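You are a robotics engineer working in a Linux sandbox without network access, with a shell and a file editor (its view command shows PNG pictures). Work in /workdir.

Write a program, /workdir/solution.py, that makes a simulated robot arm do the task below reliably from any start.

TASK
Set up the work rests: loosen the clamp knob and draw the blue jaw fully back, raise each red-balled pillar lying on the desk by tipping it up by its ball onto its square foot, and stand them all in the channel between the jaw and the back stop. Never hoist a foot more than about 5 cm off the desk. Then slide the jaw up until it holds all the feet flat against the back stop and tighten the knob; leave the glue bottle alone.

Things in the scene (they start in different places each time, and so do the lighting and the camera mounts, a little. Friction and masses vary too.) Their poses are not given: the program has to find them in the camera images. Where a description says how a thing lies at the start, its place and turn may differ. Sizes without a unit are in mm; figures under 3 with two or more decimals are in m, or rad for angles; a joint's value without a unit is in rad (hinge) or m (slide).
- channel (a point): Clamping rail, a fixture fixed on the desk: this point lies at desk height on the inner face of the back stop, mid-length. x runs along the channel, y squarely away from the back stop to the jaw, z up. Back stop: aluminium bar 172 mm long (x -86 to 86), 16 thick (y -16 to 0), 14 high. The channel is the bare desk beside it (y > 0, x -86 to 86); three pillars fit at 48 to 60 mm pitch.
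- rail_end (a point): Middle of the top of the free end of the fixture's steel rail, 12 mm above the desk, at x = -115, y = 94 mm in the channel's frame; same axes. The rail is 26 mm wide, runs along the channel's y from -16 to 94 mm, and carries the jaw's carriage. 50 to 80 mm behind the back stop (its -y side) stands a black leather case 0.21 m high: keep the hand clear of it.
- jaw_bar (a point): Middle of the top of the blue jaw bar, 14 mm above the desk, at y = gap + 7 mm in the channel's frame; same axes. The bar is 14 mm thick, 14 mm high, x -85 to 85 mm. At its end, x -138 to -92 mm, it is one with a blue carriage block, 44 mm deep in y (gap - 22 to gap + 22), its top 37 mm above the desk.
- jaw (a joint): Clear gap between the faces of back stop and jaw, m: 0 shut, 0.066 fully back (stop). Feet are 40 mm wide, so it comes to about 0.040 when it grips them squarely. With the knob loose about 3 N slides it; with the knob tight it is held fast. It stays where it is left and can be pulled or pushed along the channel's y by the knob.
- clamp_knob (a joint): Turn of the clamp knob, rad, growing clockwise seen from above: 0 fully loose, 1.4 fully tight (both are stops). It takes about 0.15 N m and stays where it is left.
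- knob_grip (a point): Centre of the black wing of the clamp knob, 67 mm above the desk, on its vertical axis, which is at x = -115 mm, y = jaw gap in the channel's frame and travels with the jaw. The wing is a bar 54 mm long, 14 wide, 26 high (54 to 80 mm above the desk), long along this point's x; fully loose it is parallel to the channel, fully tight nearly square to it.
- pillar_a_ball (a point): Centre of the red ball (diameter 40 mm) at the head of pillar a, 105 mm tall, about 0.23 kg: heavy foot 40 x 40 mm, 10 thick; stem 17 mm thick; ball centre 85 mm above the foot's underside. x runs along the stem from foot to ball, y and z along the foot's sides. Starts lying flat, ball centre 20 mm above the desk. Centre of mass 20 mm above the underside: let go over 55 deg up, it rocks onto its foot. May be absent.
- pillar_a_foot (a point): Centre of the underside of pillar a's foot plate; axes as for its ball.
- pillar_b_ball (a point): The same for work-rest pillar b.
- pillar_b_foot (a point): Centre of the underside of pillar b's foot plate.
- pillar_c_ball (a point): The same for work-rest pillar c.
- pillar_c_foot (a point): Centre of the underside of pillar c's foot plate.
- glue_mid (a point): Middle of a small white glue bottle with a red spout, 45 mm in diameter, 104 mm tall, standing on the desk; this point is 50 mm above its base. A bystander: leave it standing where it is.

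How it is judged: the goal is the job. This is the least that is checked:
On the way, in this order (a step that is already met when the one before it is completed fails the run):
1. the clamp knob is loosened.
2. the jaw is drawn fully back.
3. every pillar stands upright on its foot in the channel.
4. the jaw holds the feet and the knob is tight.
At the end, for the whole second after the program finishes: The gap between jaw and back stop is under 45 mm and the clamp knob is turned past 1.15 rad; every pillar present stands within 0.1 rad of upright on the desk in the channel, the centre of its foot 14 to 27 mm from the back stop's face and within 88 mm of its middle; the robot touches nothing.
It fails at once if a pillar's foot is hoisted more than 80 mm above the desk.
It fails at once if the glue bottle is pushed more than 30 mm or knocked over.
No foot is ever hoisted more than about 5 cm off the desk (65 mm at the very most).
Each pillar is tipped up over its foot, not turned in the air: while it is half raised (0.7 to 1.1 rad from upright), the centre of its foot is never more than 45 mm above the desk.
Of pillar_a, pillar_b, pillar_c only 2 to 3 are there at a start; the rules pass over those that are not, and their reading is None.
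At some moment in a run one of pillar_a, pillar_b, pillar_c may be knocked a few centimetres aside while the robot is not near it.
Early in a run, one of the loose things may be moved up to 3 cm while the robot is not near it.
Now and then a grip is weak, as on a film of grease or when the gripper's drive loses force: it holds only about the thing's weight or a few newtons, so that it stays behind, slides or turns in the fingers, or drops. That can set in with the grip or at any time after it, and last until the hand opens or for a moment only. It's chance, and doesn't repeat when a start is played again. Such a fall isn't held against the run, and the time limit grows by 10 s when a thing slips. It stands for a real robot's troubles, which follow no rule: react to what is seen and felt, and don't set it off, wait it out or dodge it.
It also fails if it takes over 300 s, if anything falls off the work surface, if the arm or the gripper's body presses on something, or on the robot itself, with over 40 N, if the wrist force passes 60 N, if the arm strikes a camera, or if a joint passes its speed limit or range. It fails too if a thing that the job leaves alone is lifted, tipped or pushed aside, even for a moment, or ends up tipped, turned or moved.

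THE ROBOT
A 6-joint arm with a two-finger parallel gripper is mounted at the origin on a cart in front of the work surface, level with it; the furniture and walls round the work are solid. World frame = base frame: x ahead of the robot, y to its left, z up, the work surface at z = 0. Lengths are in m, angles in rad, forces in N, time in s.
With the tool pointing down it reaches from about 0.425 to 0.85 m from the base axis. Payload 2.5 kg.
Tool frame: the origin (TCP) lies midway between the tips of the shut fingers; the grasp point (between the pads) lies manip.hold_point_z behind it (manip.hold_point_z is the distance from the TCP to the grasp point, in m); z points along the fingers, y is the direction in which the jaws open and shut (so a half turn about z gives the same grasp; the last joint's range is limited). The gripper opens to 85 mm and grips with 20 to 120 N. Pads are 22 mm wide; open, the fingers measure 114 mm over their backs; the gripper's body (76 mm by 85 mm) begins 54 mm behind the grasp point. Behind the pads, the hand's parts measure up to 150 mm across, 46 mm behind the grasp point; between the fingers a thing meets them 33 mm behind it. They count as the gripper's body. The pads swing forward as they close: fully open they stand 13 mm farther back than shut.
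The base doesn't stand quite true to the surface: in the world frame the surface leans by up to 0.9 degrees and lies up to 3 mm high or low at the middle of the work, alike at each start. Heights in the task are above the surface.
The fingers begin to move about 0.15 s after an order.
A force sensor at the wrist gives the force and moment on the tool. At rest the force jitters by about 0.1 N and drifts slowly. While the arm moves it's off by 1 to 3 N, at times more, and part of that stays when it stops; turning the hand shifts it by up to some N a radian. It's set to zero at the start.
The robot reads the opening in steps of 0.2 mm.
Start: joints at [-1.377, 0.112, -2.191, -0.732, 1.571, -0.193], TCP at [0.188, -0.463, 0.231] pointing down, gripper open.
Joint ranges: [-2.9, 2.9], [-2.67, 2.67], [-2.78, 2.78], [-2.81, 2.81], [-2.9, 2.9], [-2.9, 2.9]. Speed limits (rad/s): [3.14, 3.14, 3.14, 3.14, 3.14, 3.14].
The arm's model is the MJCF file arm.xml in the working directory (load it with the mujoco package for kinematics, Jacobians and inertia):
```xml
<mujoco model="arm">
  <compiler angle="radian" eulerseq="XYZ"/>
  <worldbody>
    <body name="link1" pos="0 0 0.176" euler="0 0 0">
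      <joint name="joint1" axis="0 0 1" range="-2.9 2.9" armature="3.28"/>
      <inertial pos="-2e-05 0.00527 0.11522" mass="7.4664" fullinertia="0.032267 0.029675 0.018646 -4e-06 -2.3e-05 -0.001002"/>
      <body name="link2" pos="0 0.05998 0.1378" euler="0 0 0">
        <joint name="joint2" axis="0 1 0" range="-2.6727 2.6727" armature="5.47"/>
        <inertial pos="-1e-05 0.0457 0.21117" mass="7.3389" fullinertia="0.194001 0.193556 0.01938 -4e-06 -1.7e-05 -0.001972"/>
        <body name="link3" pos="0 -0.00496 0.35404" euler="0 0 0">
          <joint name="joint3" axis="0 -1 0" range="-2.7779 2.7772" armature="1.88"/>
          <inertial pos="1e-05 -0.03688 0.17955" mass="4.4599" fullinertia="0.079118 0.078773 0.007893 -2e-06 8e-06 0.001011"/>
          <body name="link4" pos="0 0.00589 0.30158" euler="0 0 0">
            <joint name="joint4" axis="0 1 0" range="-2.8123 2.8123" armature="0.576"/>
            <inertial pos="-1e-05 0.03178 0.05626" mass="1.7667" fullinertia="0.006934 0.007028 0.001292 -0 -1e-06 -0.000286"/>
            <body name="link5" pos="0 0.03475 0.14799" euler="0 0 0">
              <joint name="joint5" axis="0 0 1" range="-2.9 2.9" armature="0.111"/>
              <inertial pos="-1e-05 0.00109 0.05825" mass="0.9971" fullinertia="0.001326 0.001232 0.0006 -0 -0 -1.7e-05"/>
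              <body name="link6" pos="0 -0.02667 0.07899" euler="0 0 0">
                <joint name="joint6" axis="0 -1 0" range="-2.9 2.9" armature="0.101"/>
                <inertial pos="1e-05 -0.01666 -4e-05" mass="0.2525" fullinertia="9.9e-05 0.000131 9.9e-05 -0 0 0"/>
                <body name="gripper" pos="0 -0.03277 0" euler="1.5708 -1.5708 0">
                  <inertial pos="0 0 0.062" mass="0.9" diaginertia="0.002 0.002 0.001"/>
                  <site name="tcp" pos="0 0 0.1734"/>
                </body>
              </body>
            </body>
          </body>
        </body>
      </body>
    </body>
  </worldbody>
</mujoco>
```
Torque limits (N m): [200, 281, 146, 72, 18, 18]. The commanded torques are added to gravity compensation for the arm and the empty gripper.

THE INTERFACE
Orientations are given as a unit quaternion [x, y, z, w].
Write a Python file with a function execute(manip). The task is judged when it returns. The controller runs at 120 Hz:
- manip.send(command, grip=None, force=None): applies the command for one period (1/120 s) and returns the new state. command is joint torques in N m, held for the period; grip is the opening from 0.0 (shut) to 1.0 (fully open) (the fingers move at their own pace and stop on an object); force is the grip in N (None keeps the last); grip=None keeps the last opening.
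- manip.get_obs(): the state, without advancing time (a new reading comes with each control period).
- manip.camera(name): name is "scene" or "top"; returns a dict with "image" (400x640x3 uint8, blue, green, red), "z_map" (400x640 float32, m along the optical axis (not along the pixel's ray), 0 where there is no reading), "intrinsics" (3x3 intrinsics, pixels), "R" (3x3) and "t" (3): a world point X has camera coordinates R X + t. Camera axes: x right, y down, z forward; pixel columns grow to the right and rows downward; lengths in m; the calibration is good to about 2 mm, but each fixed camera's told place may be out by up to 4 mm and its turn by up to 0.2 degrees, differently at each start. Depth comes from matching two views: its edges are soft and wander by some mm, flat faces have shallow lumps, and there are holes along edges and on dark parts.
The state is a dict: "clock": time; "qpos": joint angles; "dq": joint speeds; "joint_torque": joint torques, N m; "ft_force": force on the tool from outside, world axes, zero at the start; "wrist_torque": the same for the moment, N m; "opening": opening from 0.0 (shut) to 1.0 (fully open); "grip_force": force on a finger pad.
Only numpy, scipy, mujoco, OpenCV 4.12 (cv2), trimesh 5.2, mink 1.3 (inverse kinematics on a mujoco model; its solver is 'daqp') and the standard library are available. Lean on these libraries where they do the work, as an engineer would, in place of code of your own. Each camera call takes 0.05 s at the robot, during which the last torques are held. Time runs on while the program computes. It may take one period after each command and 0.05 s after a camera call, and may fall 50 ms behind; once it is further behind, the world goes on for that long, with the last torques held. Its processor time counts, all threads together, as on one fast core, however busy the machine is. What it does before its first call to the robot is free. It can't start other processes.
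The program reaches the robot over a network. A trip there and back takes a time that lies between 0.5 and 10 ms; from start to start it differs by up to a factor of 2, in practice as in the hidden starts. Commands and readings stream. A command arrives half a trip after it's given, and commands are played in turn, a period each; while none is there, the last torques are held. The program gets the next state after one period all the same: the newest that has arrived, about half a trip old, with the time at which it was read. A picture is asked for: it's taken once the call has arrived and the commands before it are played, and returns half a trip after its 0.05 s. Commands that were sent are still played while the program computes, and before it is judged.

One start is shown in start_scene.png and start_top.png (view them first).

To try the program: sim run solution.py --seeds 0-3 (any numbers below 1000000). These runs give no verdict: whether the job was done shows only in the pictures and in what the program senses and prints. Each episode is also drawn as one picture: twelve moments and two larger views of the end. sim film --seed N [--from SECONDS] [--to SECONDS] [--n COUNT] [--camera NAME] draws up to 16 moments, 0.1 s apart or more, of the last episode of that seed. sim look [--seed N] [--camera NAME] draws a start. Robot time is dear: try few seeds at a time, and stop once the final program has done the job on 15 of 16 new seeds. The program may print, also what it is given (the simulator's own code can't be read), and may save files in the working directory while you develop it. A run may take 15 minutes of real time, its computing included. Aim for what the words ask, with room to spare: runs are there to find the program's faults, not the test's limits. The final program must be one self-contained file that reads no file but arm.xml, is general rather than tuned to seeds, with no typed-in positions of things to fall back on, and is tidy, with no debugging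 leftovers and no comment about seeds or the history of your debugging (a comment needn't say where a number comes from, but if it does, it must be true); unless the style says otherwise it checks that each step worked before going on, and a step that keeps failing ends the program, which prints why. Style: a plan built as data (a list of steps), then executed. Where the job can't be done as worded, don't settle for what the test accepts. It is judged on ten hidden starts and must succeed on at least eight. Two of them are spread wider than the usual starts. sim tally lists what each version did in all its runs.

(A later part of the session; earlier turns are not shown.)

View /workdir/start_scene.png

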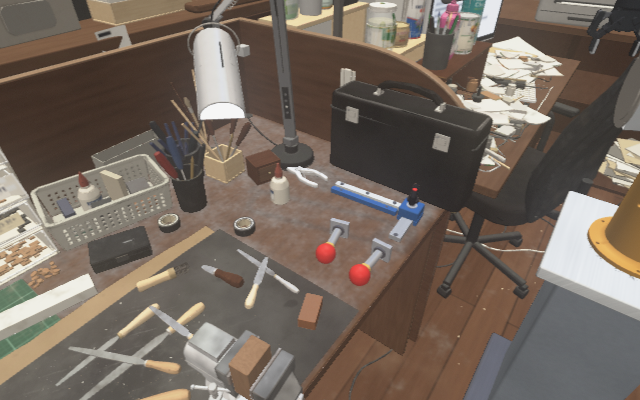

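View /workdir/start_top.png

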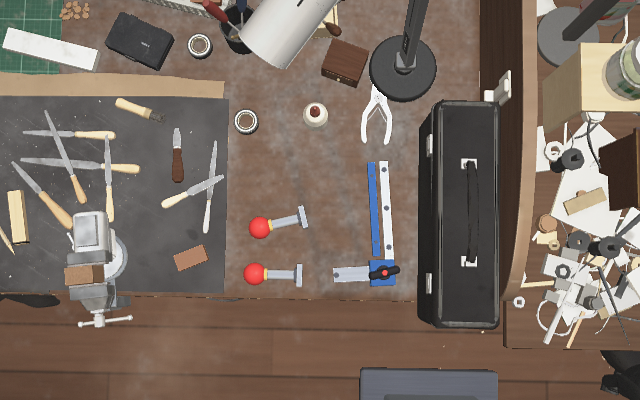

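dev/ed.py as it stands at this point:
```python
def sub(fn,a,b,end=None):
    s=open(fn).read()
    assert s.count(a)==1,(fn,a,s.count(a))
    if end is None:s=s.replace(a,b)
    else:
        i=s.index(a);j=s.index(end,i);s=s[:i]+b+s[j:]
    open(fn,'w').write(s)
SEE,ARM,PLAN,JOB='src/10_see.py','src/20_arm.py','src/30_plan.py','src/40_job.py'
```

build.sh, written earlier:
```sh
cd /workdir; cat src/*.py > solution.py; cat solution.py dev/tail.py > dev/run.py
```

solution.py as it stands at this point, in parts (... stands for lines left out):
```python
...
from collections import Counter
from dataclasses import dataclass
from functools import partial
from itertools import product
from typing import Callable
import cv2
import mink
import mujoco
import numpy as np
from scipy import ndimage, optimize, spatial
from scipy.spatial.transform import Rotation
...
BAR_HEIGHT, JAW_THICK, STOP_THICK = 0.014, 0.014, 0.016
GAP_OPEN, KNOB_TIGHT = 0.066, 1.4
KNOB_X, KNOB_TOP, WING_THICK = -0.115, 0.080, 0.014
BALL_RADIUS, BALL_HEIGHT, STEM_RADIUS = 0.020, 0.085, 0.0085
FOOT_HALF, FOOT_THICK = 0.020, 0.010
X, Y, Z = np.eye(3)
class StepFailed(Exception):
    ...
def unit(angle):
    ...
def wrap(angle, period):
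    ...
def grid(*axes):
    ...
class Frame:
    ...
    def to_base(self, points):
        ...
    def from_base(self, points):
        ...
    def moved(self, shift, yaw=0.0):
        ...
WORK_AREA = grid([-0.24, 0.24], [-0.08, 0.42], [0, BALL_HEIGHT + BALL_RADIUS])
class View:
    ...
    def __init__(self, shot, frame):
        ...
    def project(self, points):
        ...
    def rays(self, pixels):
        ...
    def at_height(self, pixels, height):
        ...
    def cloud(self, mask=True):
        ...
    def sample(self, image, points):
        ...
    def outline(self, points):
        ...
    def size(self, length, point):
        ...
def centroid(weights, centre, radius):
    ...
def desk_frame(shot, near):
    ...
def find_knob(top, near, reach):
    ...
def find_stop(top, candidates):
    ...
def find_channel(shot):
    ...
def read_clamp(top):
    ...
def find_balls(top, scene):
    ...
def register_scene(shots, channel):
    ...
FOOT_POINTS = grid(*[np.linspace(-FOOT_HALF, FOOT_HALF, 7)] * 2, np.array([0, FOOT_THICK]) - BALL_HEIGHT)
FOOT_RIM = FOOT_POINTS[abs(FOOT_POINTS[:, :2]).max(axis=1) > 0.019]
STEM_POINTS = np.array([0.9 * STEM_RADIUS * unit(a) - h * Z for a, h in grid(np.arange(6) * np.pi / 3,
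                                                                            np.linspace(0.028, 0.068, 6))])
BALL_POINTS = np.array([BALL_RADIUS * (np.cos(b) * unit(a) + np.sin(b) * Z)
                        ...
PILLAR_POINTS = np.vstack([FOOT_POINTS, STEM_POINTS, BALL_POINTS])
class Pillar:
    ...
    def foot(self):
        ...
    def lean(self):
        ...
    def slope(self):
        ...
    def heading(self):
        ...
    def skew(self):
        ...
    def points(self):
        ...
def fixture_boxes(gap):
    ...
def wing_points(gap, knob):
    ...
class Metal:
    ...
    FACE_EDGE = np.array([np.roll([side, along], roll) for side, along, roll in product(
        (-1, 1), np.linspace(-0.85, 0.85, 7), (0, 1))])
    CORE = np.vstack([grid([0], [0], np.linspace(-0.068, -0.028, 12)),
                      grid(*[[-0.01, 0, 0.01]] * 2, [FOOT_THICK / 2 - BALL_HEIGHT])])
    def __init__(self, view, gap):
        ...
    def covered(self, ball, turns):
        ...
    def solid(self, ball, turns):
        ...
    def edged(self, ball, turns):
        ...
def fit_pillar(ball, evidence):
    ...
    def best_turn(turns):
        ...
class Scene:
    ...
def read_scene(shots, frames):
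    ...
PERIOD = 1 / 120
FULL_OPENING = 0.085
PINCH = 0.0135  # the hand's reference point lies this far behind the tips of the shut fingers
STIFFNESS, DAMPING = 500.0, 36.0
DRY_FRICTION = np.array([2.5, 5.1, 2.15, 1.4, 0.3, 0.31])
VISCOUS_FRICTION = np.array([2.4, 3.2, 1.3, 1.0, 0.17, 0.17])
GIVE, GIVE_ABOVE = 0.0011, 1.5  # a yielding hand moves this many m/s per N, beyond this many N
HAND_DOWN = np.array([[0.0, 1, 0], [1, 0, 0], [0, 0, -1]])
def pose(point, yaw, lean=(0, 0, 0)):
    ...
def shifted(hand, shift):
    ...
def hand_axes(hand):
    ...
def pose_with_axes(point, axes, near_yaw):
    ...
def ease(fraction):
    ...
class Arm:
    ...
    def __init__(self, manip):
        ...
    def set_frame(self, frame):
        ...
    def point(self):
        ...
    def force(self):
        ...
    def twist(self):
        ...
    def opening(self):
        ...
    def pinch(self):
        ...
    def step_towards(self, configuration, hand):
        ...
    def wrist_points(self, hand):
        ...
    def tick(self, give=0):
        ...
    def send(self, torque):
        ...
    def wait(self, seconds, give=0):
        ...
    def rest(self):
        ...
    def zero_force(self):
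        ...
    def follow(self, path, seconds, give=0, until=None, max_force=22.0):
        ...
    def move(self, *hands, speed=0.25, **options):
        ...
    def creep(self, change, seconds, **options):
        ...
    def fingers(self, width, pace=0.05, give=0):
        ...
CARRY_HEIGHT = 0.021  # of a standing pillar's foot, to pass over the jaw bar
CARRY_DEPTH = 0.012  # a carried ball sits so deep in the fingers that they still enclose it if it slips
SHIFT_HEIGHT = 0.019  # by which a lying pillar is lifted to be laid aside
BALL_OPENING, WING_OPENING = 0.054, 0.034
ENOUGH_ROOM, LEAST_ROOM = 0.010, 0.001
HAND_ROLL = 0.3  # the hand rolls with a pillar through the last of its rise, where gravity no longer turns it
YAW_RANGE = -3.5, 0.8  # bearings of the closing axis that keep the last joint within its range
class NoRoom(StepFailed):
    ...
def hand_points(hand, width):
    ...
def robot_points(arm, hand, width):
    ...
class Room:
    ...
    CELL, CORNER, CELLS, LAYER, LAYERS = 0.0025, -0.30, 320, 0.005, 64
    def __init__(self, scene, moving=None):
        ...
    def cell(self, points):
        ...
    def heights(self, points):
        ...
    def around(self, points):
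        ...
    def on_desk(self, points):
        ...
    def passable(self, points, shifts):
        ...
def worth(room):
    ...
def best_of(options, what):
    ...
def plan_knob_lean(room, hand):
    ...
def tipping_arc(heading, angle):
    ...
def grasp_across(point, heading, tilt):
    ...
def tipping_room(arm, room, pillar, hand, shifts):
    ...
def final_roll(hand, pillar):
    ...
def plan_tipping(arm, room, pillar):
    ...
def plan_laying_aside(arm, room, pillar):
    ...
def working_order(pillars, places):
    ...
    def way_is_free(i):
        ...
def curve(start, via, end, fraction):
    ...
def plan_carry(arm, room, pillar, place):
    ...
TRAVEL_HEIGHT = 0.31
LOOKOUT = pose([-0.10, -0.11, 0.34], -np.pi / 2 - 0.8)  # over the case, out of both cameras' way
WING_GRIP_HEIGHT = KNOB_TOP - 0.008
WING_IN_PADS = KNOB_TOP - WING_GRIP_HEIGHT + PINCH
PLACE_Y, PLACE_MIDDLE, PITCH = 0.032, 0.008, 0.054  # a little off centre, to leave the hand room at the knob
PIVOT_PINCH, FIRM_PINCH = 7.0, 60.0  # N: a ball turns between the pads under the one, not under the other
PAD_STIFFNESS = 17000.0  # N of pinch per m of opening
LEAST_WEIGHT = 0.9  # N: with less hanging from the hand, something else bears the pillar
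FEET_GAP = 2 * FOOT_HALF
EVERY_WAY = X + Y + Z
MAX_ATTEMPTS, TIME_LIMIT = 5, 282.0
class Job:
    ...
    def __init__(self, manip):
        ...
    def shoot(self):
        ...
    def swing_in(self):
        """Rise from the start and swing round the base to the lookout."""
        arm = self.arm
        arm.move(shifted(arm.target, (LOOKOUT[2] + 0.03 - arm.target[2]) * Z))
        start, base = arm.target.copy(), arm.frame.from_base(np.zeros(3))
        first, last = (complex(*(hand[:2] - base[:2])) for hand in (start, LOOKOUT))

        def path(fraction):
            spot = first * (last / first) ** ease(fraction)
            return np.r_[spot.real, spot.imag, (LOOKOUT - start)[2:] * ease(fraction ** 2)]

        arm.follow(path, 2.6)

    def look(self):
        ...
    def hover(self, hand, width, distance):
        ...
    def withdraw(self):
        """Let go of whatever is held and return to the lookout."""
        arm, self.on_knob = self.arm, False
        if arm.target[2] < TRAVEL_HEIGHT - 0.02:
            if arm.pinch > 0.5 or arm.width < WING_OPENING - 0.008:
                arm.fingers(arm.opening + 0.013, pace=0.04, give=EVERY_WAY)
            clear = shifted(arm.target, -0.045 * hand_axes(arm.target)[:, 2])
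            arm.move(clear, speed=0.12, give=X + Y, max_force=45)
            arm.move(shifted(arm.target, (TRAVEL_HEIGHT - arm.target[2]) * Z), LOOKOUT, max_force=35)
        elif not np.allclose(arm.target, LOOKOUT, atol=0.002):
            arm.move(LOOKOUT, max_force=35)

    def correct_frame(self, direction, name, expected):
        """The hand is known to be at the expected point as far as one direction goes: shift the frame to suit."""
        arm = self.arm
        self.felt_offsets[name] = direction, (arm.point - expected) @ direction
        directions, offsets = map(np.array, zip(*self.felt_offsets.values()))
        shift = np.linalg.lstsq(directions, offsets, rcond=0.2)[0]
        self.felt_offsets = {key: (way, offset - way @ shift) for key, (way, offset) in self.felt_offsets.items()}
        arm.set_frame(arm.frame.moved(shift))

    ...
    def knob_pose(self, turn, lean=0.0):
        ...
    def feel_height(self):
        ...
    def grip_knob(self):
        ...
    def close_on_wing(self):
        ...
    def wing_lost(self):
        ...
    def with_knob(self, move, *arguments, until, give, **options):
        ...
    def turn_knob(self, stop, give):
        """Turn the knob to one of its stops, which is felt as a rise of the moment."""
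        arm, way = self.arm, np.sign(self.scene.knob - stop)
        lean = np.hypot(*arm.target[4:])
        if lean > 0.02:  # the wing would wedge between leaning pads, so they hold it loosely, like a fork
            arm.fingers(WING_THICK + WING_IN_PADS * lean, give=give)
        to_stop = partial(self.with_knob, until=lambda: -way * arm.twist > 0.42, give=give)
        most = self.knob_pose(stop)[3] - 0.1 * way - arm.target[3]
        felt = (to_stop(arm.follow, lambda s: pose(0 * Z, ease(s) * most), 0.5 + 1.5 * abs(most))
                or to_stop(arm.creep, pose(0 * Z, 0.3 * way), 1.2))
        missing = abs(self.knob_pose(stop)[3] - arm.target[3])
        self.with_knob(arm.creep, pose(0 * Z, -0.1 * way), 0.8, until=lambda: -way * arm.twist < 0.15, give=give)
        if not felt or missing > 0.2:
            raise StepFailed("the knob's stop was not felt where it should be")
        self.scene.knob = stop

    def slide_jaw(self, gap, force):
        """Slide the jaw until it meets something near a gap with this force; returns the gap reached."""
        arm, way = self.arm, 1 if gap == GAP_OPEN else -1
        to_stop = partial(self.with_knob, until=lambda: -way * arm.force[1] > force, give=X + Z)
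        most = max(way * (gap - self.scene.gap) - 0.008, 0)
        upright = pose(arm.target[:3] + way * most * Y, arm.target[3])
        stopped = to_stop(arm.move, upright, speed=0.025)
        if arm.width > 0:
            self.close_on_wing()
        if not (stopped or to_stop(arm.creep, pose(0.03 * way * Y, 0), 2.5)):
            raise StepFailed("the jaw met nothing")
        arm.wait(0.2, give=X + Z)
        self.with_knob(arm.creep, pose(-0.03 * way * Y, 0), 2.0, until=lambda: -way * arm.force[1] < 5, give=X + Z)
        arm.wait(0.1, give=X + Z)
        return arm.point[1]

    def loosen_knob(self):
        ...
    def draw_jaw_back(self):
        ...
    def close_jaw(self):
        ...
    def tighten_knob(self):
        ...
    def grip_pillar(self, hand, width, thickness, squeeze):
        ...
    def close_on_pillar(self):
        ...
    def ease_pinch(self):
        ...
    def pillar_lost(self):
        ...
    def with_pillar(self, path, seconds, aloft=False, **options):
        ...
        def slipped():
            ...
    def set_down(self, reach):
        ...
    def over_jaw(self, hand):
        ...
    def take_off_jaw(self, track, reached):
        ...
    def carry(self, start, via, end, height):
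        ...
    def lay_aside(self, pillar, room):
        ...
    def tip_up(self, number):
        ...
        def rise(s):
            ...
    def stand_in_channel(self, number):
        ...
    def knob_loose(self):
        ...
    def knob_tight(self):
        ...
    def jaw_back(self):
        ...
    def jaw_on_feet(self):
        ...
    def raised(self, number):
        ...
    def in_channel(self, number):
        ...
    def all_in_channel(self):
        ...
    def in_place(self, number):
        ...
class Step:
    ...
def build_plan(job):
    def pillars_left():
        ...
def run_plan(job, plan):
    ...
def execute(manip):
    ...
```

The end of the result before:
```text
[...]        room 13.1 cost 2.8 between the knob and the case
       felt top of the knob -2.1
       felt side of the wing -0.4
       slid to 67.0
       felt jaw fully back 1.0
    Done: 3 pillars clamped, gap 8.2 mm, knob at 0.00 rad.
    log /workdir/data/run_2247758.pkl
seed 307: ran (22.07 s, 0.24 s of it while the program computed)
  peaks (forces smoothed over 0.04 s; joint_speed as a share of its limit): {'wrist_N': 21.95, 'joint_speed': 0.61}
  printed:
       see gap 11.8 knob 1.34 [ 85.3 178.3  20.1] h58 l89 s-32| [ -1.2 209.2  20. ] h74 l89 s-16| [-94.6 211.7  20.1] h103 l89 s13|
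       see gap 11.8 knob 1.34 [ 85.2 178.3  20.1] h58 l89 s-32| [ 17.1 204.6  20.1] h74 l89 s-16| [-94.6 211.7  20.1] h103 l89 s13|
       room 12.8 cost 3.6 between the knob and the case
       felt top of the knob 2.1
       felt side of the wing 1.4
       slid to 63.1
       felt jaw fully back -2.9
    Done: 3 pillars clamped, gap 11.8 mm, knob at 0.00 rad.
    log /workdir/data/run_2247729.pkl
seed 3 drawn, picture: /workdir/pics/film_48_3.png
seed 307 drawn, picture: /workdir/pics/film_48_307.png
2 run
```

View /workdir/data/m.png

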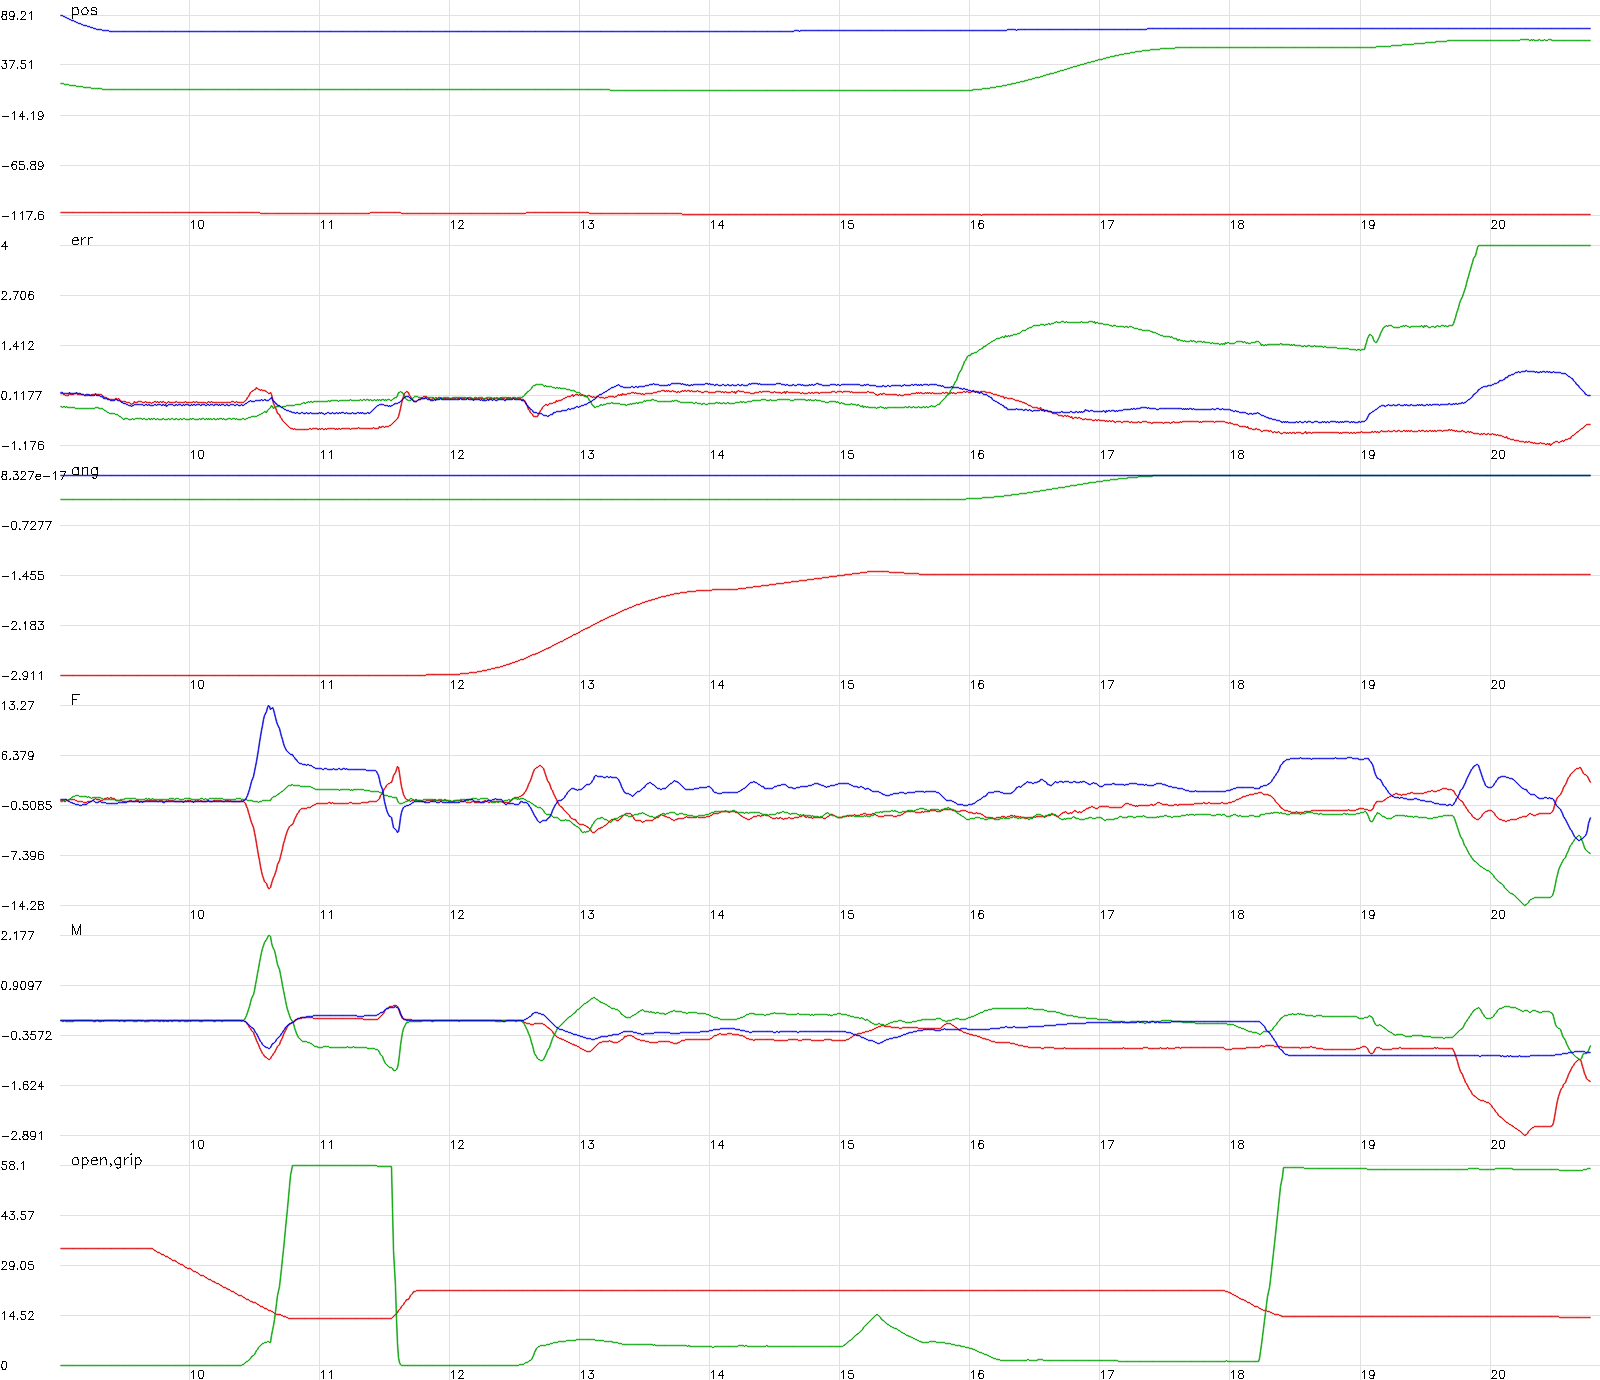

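```bash
cd /workdir; cat > dev/e13.py <<'E'
from ed import *
sub(JOB,"pose(0 * Z, 0.3 * way), 1.2))","pose(0 * Z, 0.45 * way), 1.8))")
sub(JOB,"missing > 0.2:","missing > 0.15 + 0.5 * lean:")
sub(JOB,"+ way * most * Y, arm.target[3])","+ way * most * Y, self.knob_pose(max(self.scene.knob, 0))[3])")
sub(JOB,"        arm, self.on_knob = self.arm, False\n","        arm = self.arm\n        holding = self.on_knob or arm.pinch > 0.5 or arm.width < arm.opening - 0.002\n        self.on_knob = False\n")
sub(JOB,"if arm.pinch > 0.5 or arm.width < WING_OPENING - 0.008:","if holding:")
E
PYTHONPATH=dev python dev/e13.py; sh build.sh; awk 'length>120{print FILENAME": "FNR}' solution.py; md5sum solution.py; sim run solution.py --seeds 400-403 > data/h1.txt; grep -vE "^ +[0-9.]+ s  |printed" data/h1.txt
```

```text
25686a53fece9eb96663595210db4010  solution.py
seed 400: ran (89.88 s, 1.23 s of it while the program computed)
  peaks (forces smoothed over 0.04 s; joint_speed as a share of its limit): {'wrist_N': 22.87, 'joint_speed': 0.62}
    Done: 2 pillars clamped, gap 40.5 mm, knob at 1.42 rad.
seed 401: ran (114.75 s, 2.09 s of it while the program computed)
  peaks (forces smoothed over 0.04 s; joint_speed as a share of its limit): {'wrist_N': 20.29, 'joint_speed': 0.63}
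    Done: 3 pillars clamped, gap 40.0 mm, knob at 1.41 rad.
seed 402: ran (85.18 s, 1.43 s of it while the program computed)
  peaks (forces smoothed over 0.04 s; joint_speed as a share of its limit): {'wrist_N': 20.5, 'joint_speed': 0.63}
    Done: 2 pillars clamped, gap 40.4 mm, knob at 1.41 rad.
seed 403: ran (87.38 s, 1.32 s of it while the program computed)
  peaks (forces smoothed over 0.04 s; joint_speed as a share of its limit): {'wrist_N': 20.86, 'joint_speed': 0.62}
    Done: 2 pillars clamped, gap 40.3 mm, knob at 1.42 rad.
seed 400 drawn, picture: /workdir/pics/film_52_400.png
seed 401 drawn, picture: /workdir/pics/film_52_401.png
seed 402 drawn, picture: /workdir/pics/film_52_402.png
seed 403 drawn, picture: /workdir/pics/film_52_403.png
4 run
```

```bash
cd /workdir && md5sum solution.py && sim run solution.py --seeds 404-407 > data/h2.txt; grep -vE "^ +[0-9.]+ s  |printed" data/h2.txt
```

```text
25686a53fece9eb96663595210db4010  solution.py
seed 404: ran (96.47 s, 1.4 s of it while the program computed)
  peaks (forces smoothed over 0.04 s; joint_speed as a share of its limit): {'wrist_N': 20.41, 'joint_speed': 0.63}
             failed: the cameras do not show its result
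    Done: 2 pillars clamped, gap 40.4 mm, knob at 1.42 rad.
seed 405: ran (90.97 s, 1.2 s of it while the program computed)
  peaks (forces smoothed over 0.04 s; joint_speed as a share of its limit): {'wrist_N': 20.15, 'joint_speed': 0.62}
    Done: 2 pillars clamped, gap 40.1 mm, knob at 1.41 rad.
seed 406: ran (88.08 s, 1.09 s of it while the program computed)
  peaks (forces smoothed over 0.04 s; joint_speed as a share of its limit): {'wrist_N': 20.53, 'joint_speed': 0.63}
    Done: 2 pillars clamped, gap 39.2 mm, knob at 1.41 rad.
seed 407: ran (95.81 s, 1.46 s of it while the program computed)
  peaks (forces smoothed over 0.04 s; joint_speed as a share of its limit): {'wrist_N': 20.56, 'joint_speed': 0.62}
             failed: a pillar has moved since it was seen
    Done: 2 pillars clamped, gap 39.6 mm, knob at 1.41 rad.
seed 404 drawn, picture: /workdir/pics/film_56_404.png
seed 405 drawn, picture: /workdir/pics/film_56_405.png
seed 406 drawn, picture: /workdir/pics/film_56_406.png
seed 407 drawn, picture: /workdir/pics/film_56_407.png
4 run
```

```bash
cd /workdir && cat data/h2.txt | head -90
```

View /workdir/pics/film_56_404.png

```text
seed 404: ran (96.47 s, 1.4 s of it while the program computed)
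  peaks (forces smoothed over 0.04 s; joint_speed as a share of its limit): {'wrist_N': 20.41, 'joint_speed': 0.63}
  printed:
      3.8 s  loosen the knob
     14.0 s  draw the jaw back
     20.7 s  tip up pillar 1
     32.5 s  stand pillar 1 in the channel
     43.9 s  tip up pillar 2
     57.8 s  stand pillar 2 in the channel
             failed: the cameras do not show its result
     69.4 s  stand pillar 2 in the channel
     80.4 s  slide the jaw up to the feet
     88.9 s  tighten the knob
    Done: 2 pillars clamped, gap 40.4 mm, knob at 1.42 rad.
seed 405: ran (90.97 s, 1.2 s of it while the program computed)
  peaks (forces smoothed over 0.04 s; joint_speed as a share of its limit): {'wrist_N': 20.15, 'joint_speed': 0.62}
  printed:
      3.8 s  loosen the knob
     15.3 s  draw the jaw back
     23.4 s  tip up pillar 1
     37.6 s  stand pillar 1 in the channel
     48.9 s  tip up pillar 2
     63.2 s  stand pillar 2 in the channel
     74.8 s  slide the jaw up to the feet
     83.4 s  tighten the knob
    Done: 2 pillars clamped, gap 40.1 mm, knob at 1.41 rad.
seed 406: ran (88.08 s, 1.09 s of it while the program computed)
  peaks (forces smoothed over 0.04 s; joint_speed as a share of its limit): {'wrist_N': 20.53, 'joint_speed': 0.63}
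  printed:
      3.8 s  loosen the knob
     14.2 s  draw the jaw back
     20.4 s  tip up pillar 1
     34.7 s  stand pillar 1 in the channel
     46.4 s  tip up pillar 2
     59.9 s  stand pillar 2 in the channel
     72.1 s  slide the jaw up to the feet
     80.5 s  tighten the knob
    Done: 2 pillars clamped, gap 39.2 mm, knob at 1.41 rad.
seed 407: ran (95.81 s, 1.46 s of it while the program computed)
  peaks (forces smoothed over 0.04 s; joint_speed as a share of its limit): {'wrist_N': 20.56, 'joint_speed': 0.62}
  printed:
      3.8 s  loosen the knob
     14.1 s  draw the jaw back
     21.2 s  tip up pillar 1
     35.4 s  stand pillar 1 in the channel
     46.7 s  tip up pillar 2
             failed: a pillar has moved since it was seen
     54.1 s  tip up pillar 2
     68.4 s  stand pillar 2 in the channel
     79.8 s  slide the jaw up to the feet
     88.3 s  tighten the knob
    Done: 2 pillars clamped, gap 39.6 mm, knob at 1.41 rad.
seed 404 drawn, picture: /workdir/pics/film_56_404.png
seed 405 drawn, picture: /workdir/pics/film_56_405.png
seed 406 drawn, picture: /workdir/pics/film_56_406.png
seed 407 drawn, picture: /workdir/pics/film_56_407.png
4 run
```

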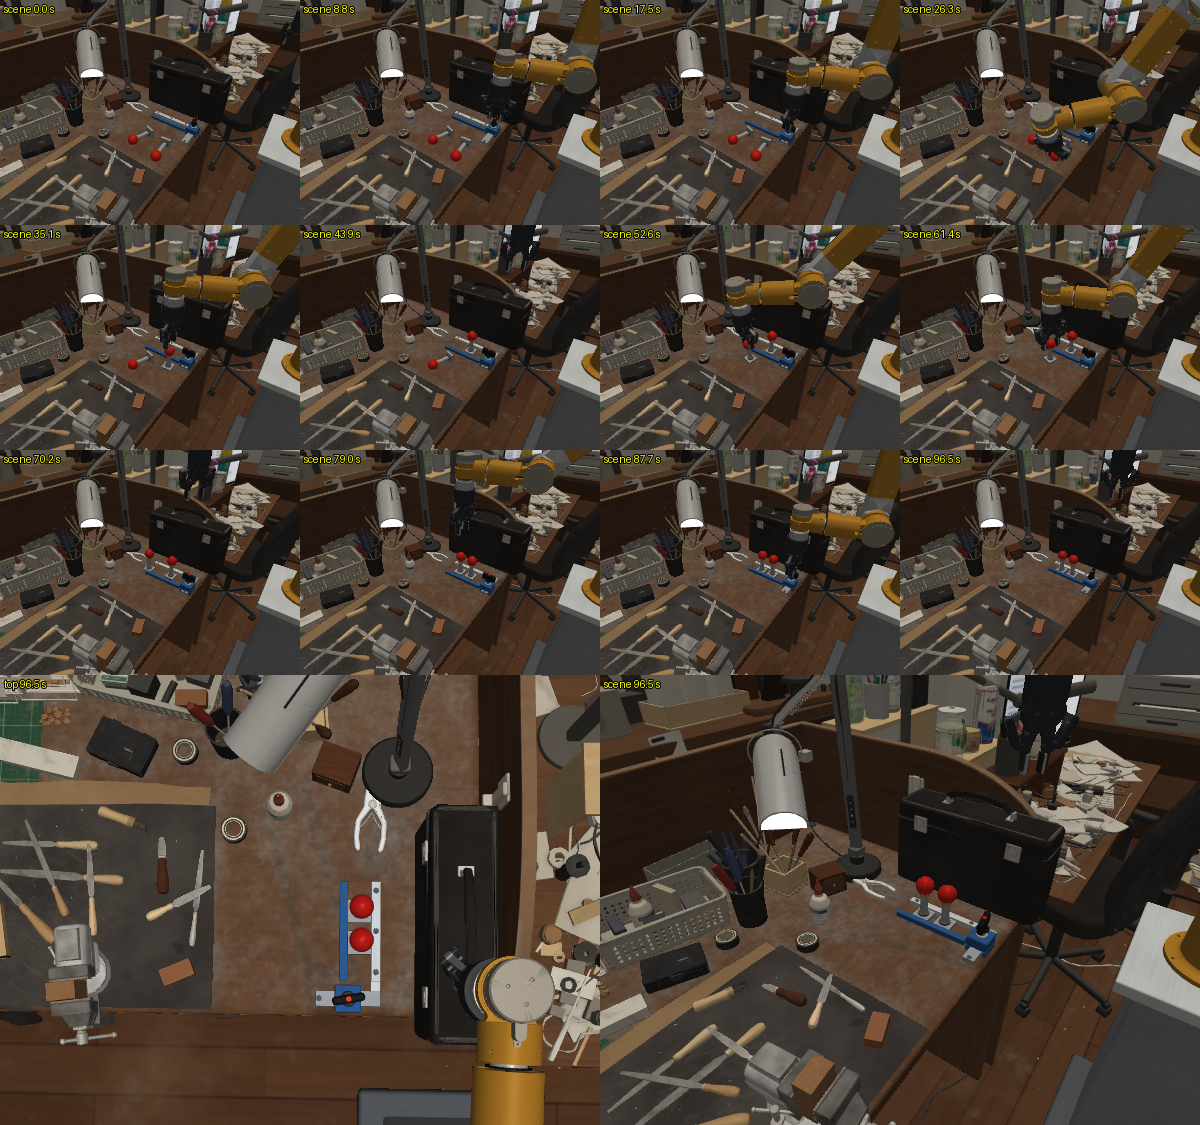

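```bash
cd /workdir && sim film --seed 404 --from 64 --to 70 --n 16 --camera top
```

```bash
cd /workdir && sim run solution.py --seeds 408-411 > data/h3.txt; cat data/h3.txt
```

```text
picture: /workdir/pics/part_9_404.png
```

```text
seed 408: ran (128.44 s, 2.37 s of it while the program computed)
  peaks (forces smoothed over 0.04 s; joint_speed as a share of its limit): {'wrist_N': 20.56, 'joint_speed': 0.63}
  printed:
      3.8 s  loosen the knob
     14.5 s  draw the jaw back
     21.2 s  tip up pillar 1
     34.0 s  stand pillar 1 in the channel
             failed: the fingers have no proper hold
     41.9 s  stand pillar 1 in the channel
     54.7 s  tip up pillar 2
     67.4 s  stand pillar 2 in the channel
             failed: the fingers have no proper hold
     75.4 s  stand pillar 2 in the channel
     86.9 s  tip up pillar 3
    100.5 s  stand pillar 3 in the channel
    112.3 s  slide the jaw up to the feet
    120.8 s  tighten the knob
    Done: 3 pillars clamped, gap 40.2 mm, knob at 1.41 rad.
seed 409: ran (90.85 s, 1.3 s of it while the program computed)
  peaks (forces smoothed over 0.04 s; joint_speed as a share of its limit): {'wrist_N': 20.11, 'joint_speed': 0.62}
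  printed:
      3.8 s  loosen the knob
     15.6 s  draw the jaw back
     23.9 s  tip up pillar 1
     38.2 s  stand pillar 1 in the channel
     49.5 s  tip up pillar 2
     63.1 s  stand pillar 2 in the channel
     74.7 s  slide the jaw up to the feet
     83.3 s  tighten the knob
    Done: 2 pillars clamped, gap 40.1 mm, knob at 1.40 rad.
seed 410: ran (115.23 s, 2.02 s of it while the program computed)
  peaks (forces smoothed over 0.04 s; joint_speed as a share of its limit): {'wrist_N': 20.61, 'joint_speed': 0.63}
  printed:
      3.8 s  loosen the knob
     15.5 s  draw the jaw back
     23.3 s  tip up pillar 1
     36.3 s  stand pillar 1 in the channel
     48.2 s  tip up pillar 3
     62.5 s  stand pillar 3 in the channel
     74.3 s  tip up pillar 2
     87.7 s  stand pillar 2 in the channel
     99.2 s  slide the jaw up to the feet
    107.6 s  tighten the knob
    Done: 3 pillars clamped, gap 40.3 mm, knob at 1.41 rad.
seed 411: ran (23.47 s, 0.38 s of it while the program computed)
  peaks (forces smoothed over 0.04 s; joint_speed as a share of its limit): {'wrist_N': 14.84, 'joint_speed': 0.6}
  printed:
      3.9 s  loosen the knob
     14.5 s  draw the jaw back
    Stopped: 2 of the 3 pillars are to be seen.
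seed 408 drawn, picture: /workdir/pics/film_60_408.png
seed 409 drawn, picture: /workdir/pics/film_60_409.png
seed 410 drawn, picture: /workdir/pics/film_60_410.png
seed 411 drawn, picture: /workdir/pics/film_60_411.png
4 run
```

View /workdir/pics/part_9_404.png

View /workdir/pics/film_60_411.png

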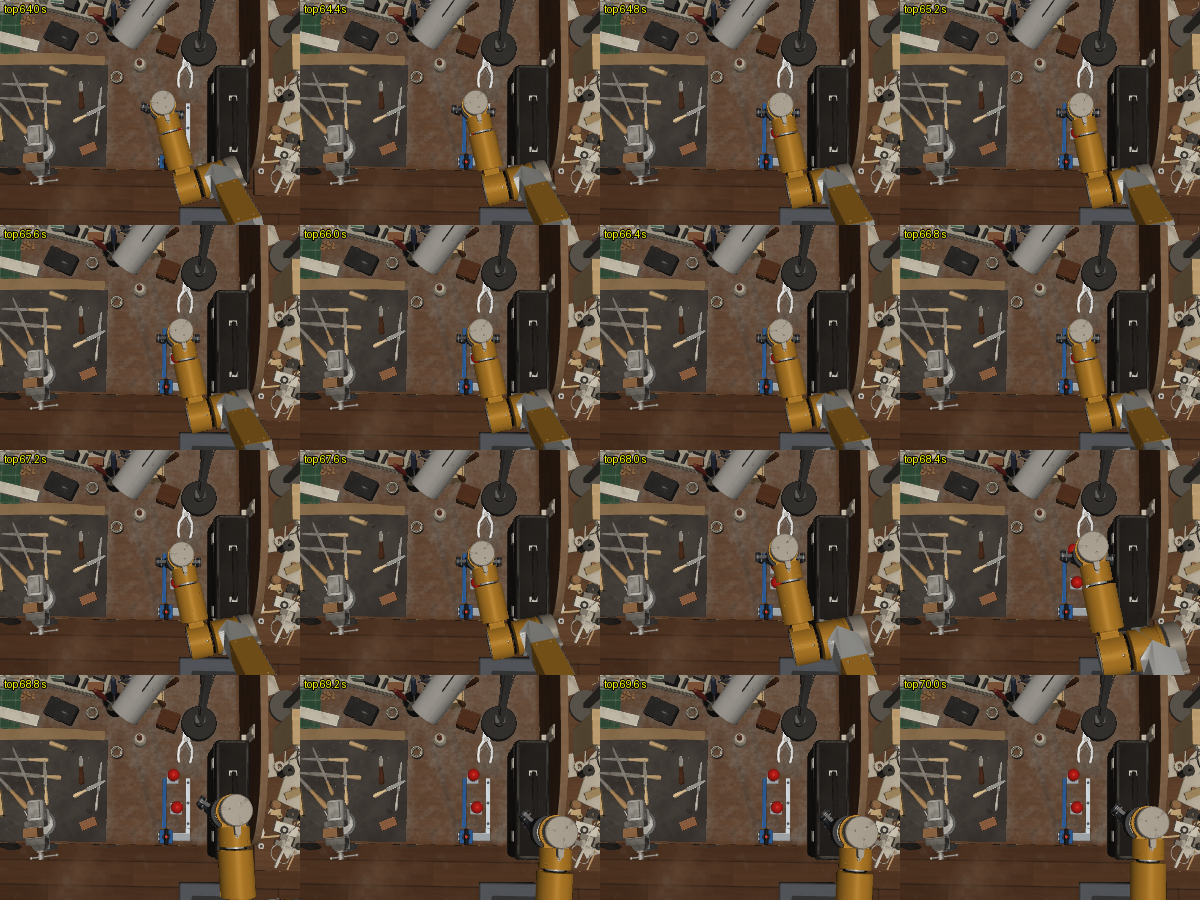

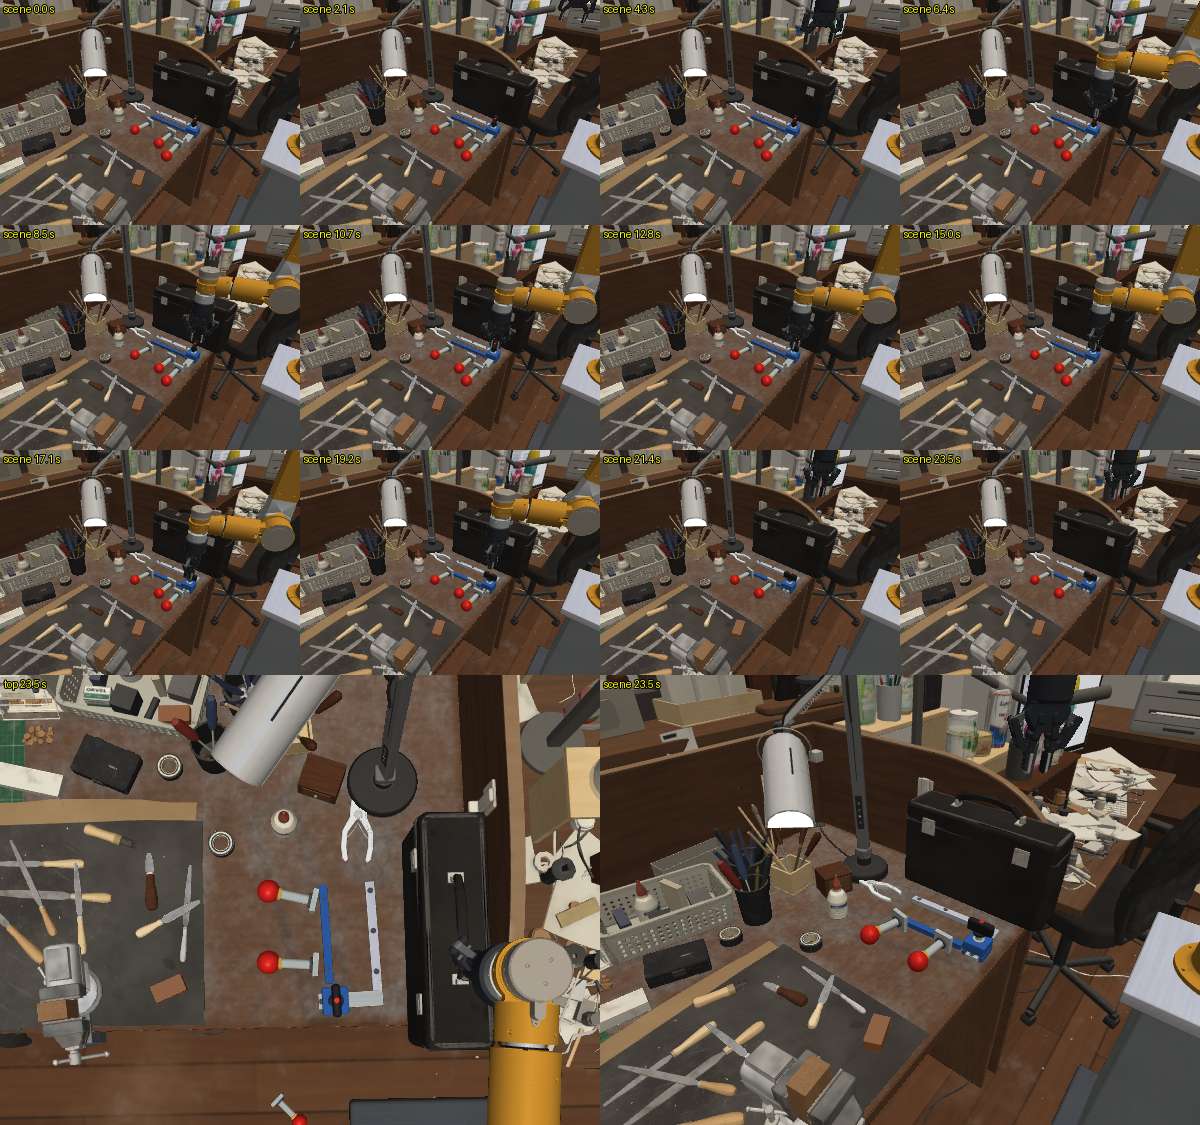

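```bash
cd /workdir && sim film --seed 411 --from 19.0 --to 21.3 --n 16 --camera scene; sim film --seed 411 --from 0 --to 22 --n 12 --camera top; sim look --seed 411 --camera top
```

```text
picture: /workdir/pics/part_10_411.png
picture: /workdir/pics/part_11_411.png
picture: /workdir/pics/look_6.png
```

View /workdir/pics/part_10_411.png

View /workdir/pics/part_11_411.png

View /workdir/pics/look_6.png

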